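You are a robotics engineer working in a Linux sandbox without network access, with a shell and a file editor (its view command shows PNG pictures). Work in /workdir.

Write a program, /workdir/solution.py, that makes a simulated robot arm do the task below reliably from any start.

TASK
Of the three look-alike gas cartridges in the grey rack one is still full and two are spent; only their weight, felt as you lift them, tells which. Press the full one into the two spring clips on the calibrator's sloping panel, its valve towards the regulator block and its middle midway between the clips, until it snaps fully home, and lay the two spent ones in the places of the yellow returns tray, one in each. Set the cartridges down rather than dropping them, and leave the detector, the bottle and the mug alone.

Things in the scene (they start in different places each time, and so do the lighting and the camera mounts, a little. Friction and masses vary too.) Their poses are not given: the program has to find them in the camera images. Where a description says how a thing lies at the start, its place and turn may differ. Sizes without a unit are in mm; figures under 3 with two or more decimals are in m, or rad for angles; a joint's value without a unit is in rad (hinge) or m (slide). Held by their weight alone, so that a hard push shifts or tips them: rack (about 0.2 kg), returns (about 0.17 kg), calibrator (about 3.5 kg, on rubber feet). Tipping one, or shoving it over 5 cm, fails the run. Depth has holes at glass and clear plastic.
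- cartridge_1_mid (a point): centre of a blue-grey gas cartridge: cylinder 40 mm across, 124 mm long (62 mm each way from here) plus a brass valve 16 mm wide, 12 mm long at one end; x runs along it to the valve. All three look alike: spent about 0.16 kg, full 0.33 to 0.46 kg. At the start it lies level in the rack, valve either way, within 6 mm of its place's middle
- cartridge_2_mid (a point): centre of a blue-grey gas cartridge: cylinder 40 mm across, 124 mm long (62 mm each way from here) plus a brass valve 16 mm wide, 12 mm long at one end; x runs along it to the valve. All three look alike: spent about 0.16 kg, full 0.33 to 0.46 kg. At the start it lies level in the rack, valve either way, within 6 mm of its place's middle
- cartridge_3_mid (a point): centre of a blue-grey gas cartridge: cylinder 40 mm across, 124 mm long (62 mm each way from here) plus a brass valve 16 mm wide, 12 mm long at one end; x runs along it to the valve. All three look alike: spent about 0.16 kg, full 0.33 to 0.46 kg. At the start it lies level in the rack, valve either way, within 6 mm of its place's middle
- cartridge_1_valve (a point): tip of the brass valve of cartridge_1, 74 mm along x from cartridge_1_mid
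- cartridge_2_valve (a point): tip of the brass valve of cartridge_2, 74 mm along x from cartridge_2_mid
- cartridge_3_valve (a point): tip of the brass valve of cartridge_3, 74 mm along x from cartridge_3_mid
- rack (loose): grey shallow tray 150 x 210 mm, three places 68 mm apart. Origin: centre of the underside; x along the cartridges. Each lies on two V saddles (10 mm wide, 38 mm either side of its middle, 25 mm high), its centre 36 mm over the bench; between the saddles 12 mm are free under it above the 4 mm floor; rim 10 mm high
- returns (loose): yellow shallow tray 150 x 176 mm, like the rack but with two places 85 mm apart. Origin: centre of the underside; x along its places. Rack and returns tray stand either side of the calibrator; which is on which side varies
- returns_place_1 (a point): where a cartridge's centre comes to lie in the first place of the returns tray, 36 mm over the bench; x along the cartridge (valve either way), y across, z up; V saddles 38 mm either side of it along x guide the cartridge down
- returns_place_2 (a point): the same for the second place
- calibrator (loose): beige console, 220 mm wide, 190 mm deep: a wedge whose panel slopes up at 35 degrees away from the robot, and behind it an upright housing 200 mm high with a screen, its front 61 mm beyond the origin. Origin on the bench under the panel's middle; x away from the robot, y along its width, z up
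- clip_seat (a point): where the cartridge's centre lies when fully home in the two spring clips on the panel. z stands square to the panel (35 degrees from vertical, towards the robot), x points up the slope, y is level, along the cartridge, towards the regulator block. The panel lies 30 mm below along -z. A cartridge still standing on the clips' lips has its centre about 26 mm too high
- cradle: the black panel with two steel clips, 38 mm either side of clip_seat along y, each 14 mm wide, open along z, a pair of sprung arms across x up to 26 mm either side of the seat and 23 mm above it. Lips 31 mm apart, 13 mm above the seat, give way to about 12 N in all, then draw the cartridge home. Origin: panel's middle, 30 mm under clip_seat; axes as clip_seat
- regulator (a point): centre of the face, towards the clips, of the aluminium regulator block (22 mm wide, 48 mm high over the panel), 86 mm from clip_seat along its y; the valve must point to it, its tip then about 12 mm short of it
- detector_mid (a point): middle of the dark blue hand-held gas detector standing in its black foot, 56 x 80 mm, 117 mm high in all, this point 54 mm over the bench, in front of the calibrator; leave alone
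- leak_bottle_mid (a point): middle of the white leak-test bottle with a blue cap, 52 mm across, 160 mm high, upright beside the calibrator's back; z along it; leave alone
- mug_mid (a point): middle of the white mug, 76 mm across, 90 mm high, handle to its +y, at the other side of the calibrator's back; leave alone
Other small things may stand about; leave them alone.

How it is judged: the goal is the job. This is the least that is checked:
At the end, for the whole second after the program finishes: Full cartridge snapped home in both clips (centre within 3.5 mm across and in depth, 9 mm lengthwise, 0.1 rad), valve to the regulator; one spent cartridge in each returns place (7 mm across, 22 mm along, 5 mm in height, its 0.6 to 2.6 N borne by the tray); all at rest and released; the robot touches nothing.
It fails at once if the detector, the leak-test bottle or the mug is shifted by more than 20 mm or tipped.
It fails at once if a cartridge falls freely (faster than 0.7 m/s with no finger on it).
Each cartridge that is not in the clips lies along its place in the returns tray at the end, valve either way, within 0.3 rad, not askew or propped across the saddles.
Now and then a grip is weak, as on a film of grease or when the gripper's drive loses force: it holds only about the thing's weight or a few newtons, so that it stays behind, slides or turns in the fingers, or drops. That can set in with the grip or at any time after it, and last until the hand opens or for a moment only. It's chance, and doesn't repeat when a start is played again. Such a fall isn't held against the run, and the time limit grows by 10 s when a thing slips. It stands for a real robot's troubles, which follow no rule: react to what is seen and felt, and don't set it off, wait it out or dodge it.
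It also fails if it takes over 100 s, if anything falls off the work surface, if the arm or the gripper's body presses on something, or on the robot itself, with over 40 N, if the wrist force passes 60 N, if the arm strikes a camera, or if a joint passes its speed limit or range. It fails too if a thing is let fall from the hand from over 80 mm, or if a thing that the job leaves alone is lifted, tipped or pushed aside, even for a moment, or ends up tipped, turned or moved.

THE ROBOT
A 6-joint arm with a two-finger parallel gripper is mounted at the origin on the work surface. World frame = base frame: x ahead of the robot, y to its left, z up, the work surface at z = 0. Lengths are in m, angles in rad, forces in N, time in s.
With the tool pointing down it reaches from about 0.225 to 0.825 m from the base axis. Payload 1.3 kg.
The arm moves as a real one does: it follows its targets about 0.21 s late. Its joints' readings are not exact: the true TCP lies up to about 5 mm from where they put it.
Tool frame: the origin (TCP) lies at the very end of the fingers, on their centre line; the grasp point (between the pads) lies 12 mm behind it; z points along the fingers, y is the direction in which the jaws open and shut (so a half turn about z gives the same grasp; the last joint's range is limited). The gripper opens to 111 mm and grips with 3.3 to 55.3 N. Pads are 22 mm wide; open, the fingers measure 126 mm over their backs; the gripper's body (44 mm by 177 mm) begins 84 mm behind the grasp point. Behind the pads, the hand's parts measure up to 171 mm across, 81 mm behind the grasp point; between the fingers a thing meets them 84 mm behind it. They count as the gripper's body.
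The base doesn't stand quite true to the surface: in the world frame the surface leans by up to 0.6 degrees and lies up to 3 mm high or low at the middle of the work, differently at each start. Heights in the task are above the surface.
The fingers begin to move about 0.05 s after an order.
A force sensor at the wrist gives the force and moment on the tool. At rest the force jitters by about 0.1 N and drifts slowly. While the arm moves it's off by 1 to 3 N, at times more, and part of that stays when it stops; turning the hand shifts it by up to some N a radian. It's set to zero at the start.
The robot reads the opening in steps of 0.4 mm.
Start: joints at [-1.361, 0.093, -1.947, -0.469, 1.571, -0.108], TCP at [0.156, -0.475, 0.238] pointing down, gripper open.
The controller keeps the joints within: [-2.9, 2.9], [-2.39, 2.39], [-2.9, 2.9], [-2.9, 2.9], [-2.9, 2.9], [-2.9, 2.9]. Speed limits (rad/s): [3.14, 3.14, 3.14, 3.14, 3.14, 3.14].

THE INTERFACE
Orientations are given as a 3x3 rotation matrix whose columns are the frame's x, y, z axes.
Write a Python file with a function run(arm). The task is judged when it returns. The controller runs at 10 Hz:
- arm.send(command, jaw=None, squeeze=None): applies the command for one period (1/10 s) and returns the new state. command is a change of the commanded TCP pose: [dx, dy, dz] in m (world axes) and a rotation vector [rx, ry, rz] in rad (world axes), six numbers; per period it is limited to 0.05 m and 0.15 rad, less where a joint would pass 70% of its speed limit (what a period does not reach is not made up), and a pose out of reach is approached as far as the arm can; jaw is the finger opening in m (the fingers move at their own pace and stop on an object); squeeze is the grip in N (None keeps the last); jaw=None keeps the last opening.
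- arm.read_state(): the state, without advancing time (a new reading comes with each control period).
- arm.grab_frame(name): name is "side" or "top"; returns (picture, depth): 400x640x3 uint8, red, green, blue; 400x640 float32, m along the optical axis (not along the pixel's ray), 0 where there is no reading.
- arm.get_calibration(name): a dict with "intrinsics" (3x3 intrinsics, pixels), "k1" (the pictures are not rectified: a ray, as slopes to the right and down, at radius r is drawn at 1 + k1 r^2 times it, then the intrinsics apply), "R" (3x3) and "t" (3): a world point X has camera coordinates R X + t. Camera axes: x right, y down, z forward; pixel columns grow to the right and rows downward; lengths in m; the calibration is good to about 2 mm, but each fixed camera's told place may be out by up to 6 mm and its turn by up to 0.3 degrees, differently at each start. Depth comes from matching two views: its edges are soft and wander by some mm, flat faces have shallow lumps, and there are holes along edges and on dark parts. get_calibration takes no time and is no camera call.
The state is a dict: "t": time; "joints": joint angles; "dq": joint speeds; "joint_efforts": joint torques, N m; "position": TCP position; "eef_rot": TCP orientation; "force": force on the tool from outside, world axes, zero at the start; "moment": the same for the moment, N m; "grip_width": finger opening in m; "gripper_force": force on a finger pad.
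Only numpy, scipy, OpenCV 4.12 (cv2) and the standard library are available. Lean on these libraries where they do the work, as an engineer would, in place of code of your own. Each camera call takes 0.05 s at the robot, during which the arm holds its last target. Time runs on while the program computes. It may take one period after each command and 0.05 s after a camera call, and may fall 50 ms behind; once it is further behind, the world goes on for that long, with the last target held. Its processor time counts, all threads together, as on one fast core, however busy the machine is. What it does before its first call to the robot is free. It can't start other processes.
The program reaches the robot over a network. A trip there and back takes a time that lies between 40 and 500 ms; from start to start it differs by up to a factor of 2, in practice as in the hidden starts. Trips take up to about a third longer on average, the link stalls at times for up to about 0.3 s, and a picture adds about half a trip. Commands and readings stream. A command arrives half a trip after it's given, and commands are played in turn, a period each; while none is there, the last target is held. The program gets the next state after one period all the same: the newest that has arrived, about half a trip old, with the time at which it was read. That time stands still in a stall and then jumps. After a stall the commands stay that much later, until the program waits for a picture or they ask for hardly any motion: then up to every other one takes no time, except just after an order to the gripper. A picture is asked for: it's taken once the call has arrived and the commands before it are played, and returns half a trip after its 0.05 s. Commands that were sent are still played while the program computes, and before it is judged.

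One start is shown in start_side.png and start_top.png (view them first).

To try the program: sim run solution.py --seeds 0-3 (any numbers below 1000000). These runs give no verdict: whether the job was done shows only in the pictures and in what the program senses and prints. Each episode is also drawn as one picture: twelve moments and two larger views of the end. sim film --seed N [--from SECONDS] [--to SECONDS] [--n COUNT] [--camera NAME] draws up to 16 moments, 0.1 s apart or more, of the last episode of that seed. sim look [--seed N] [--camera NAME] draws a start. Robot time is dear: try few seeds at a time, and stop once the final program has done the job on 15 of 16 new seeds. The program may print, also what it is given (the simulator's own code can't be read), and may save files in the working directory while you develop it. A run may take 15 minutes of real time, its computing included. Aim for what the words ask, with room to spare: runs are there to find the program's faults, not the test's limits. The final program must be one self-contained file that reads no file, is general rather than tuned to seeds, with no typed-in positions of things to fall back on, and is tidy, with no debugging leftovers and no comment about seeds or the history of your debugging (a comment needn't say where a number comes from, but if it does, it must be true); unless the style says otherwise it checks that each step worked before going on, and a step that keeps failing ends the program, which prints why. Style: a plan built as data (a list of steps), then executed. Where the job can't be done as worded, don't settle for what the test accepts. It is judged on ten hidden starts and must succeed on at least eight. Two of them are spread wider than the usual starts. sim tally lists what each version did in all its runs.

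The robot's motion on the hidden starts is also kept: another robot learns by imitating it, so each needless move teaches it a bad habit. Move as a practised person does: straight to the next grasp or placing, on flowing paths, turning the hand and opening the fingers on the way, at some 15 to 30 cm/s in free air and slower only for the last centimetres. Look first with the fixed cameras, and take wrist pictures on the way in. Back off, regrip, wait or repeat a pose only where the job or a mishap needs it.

View /workdir/start_side.png

View /workdir/start_top.png

```bash
cd /workdir; ls -la; sim --help; sim run --help; sim look --help; sim film --help; nproc; python3 -c "import sys,numpy,scipy,cv2;print(sys.version,numpy.__version__,scipy.__version__,cv2.__version__)"; python3 -c "import matplotlib"
```

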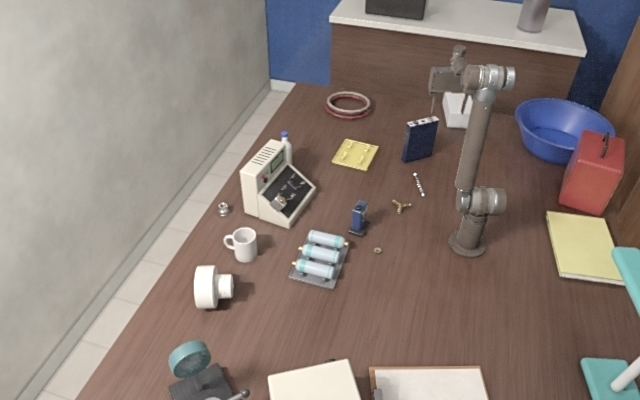

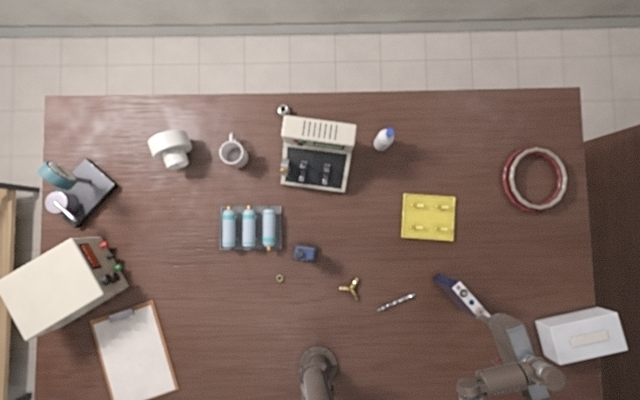

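```text
total 668
drwxr-xr-x  3 agent agent   4096 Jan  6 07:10 .
drwxr-xr-x 23 root  root    4096 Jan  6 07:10 ..
drwxr-xr-x  2 agent agent   4096 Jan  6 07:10 pics
-rw-r--r--  1 agent agent 324834 Jan  1  1970 start_side.png
-rw-r--r--  1 agent agent 340916 Jan  1  1970 start_top.png
usage: sim [-h] {run,look,film,tally} ...

positional arguments:
  {run,look,film,tally}

options:
  -h, --help            show this help message and exit
usage: sim run [-h] [--seeds SEEDS] [--film] program

positional arguments:
  program

options:
  -h, --help     show this help message and exit
  --seeds SEEDS
  --film
usage: sim look [-h] [--seed SEED] [--camera CAMERA]

options:
  -h, --help       show this help message and exit
  --seed SEED
  --camera CAMERA
usage: sim film [-h] [--seed SEED] [--from START] [--to STOP] [--n N]
                [--camera CAMERA]

options:
  -h, --help       show this help message and exit
  --seed SEED
  --from START
  --to STOP
  --n N
  --camera CAMERA
4
3.13.15 (main, Aug  5 2026, 12:25:43) [GCC 15.3.0] 2.3.5 1.16.1 4.12.0
Traceback (most recent call last):
  File "<string>", line 1, in <module>
    import matplotlib
ModuleNotFoundError: No module named 'matplotlib'
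```

```bash
cd /workdir; mkdir -p data; cat > cap.py <<'E'
import numpy as np, pickle, time, os
def run(arm):
    d={'state':arm.read_state()}
    for n in ('top','side'):
        d[n+'_cal']=arm.get_calibration(n)
        d[n]=[]
        for i in range(2):
            d[n].append(arm.grab_frame(n)); print(n,arm.read_state()['t'])
    k=len(os.listdir('/workdir/data'))
    pickle.dump(d,open('/workdir/data/c%d_%d.pkl'%(time.time()*1000,os.getpid()),'wb'))
    print(d['state'],d['top_cal'],d['side_cal'])
E
sim run cap.py --seeds 0-0; ls -la data pics; sim tally
```

```text
seed 0: ran (2.33 s)
  peaks (forces smoothed over 0.04 s; joint_speed as a share of its limit): {'wrist_N': 1.93, 'joint_speed': 0.02}
  printed:
    top 0.1833
    top 0.4333
    side 0.7083
    side 0.9583
    {'t': 0.0, 'joints': array([-1.3598688 ,  0.10389652, -1.95378766, -0.45952595,  1.57038574,
           -0.10762617]), 'dq': array([ 0.00562484, -0.03921705,  0.04883376, -0.06295314, -0.00846869,
           -0.00041   ]), 'joint_efforts': array([  0.03130058, -10.43720591,   8.08388734,  -1.88685308,
            -0.01206797,   0.0251882 ]), 'position': array([ 0.15557716, -0.47056627,  0.22850741]), 'eef_rot': array([[ 0.31311518, -0.94969538, -0.00612945],
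           [-0.9493243 , -0.31316494,  0.02666618],
           [-0.02724428, -0.00253075, -0.9996256 ]]), 'force': array([0., 0., 0.]), 'moment': array([-3.49251385e-05, -4.91407856e-04,  2.97257723e-04]), 'gripper_force': 0.0, 'grip_width': 0.111069} {'intrinsics': array([[354.07681986,   0.        , 318.39738963],
           [  0.        , 354.07681986, 202.18951003],
           [  0.        ,   0.        ,   1.        ]]), 'k1': 0.01770199431124324, 'R': array([[-0.00734754, -0.99996694, -0.00348329],
           [-0.99589033,  0.00763195, -0.09024526],
           [ 0.09026886,  0.0028059 , -0.99591348]]), 't': array([-0.00301242,  0.56292147,  1.17758105])} {'intrinsics': array([[481.52969804,   0.        , 321.02592305],
           [  0.        , 481.52969804, 194.43055336],
           [  0.        ,   0.        ,   1.        ]]), 'k1': -0.0522762760621232, 'R': array([[-0.95058358, -0.31016056,  0.01383045],
           [-0.21178504,  0.61521966, -0.75937598],
           [ 0.22701971, -0.72477942, -0.65050507]]), 't': array([0.52594593, 0.18341267, 1.64686164])}
1 run
data:
total 7012
drwxr-xr-x 2 agent agent    4096 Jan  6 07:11 .
drwxr-xr-x 4 agent agent    4096 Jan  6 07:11 ..
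-rw-r--r-- 1 agent agent 7169840 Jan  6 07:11 c1799219488226_881.pkl

pics:
total 8
drwxr-xr-x 2 agent agent 4096 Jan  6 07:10 .
drwxr-xr-x 4 agent agent 4096 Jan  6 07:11 ..
version 1, cap.py: 1 runs, on seeds 0; peak wrist force 2 N, highest fall 0 mm, largest shift of a thing to be left alone 0 mm
The program as it stands hasn't run.
```

```bash
cd /workdir; sim run cap.py --seeds 1-11 | grep -E "seed|side 0|side 1" ; ls data pics; cat > v.py <<'E'
import pickle,glob,numpy as np,cv2
F=sorted(glob.glob('data/c*.pkl'))
D=[pickle.load(open(f,'rb')) for f in F]
def mos(L,n): 
    return np.vstack([np.hstack(L[i:i+n]) for i in range(0,len(L),n)])
if __name__=='__main__':
    cv2.imwrite('m_top.png',mos([d['top'][0][0][...,::-1] for d in D],3))
    cv2.imwrite('m_side.png',mos([d['side'][0][0][...,::-1] for d in D],3))
    for d in D:
        for n in('top','side'):
            c=d[n+'_cal'];print(n,np.round(-c['R'].T@c['t'],3),round(c['intrinsics'][0,0]),round(c['k1'],3),end=' ')
        print()
E
python3 v.py
```

View /workdir/m_top.png

View /workdir/m_side.png

```text
seed 1: ran (2.21 s)
    side 0.6333
    side 0.8583
seed 2: ran (2.33 s)
    side 0.7333
    side 0.9583
seed 3: ran (2.21 s)
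    side 0.625
    side 0.8417
seed 4: ran (2.23 s)
    side 0.6083
    side 0.8667
seed 5: ran (2.22 s)
    side 0.6833
    side 0.875
seed 6: ran (2.08 s)
    side 0.5583
    side 0.7417
seed 7: ran (1.94 s)
    side 0.4333
    side 0.6
seed 8: ran (2.1 s)
    side 0.55
    side 0.75
seed 9: ran (2.19 s)
    side 0.6167
    side 0.8167
seed 10: ran (2.13 s)
    side 0.55
    side 0.775
seed 11: ran (1.92 s)
    side 0.4167
    side 0.5833
data:
c1799219488226_881.pkl
c1799219500455_1095.pkl
c1799219500477_1092.pkl
c1799219500687_1093.pkl
c1799219500928_1094.pkl
c1799219505502_1952.pkl
c1799219505533_1949.pkl
c1799219505652_1946.pkl
c1799219506121_1955.pkl
c1799219510209_2685.pkl
c1799219511128_2688.pkl
c1799219511326_2682.pkl

pics:
top [ 0.454 -0.011  1.224] 354 0.018 side [0.165 1.244 1.203] 482 -0.052 
top [ 0.445 -0.004  1.249] 354 0.018 side [0.187 1.24  1.226] 482 -0.052 
top [0.447 0.007 1.243] 354 0.018 side [0.174 1.266 1.21 ] 482 -0.052 
top [0.449 0.003 1.245] 354 0.018 side [0.132 1.271 1.192] 482 -0.052 
top [0.446 0.015 1.247] 354 0.018 side [0.158 1.26  1.237] 482 -0.052 
top [ 0.428 -0.013  1.227] 354 0.018 side [0.141 1.236 1.224] 482 -0.052 
top [ 0.483 -0.01   1.238] 354 0.018 side [0.174 1.249 1.214] 482 -0.052 
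top [0.447 0.008 1.232] 354 0.018 side [0.148 1.251 1.223] 482 -0.052 
top [0.473 0.016 1.238] 354 0.018 side [0.184 1.253 1.232] 482 -0.052 
top [ 0.482 -0.008  1.254] 354 0.018 side [0.19  1.265 1.241] 482 -0.052 
top [0.439 0.003 1.249] 354 0.018 side [0.167 1.253 1.228] 482 -0.052 
top [0.455 0.011 1.247] 354 0.018 side [0.186 1.271 1.214] 482 -0.052
```

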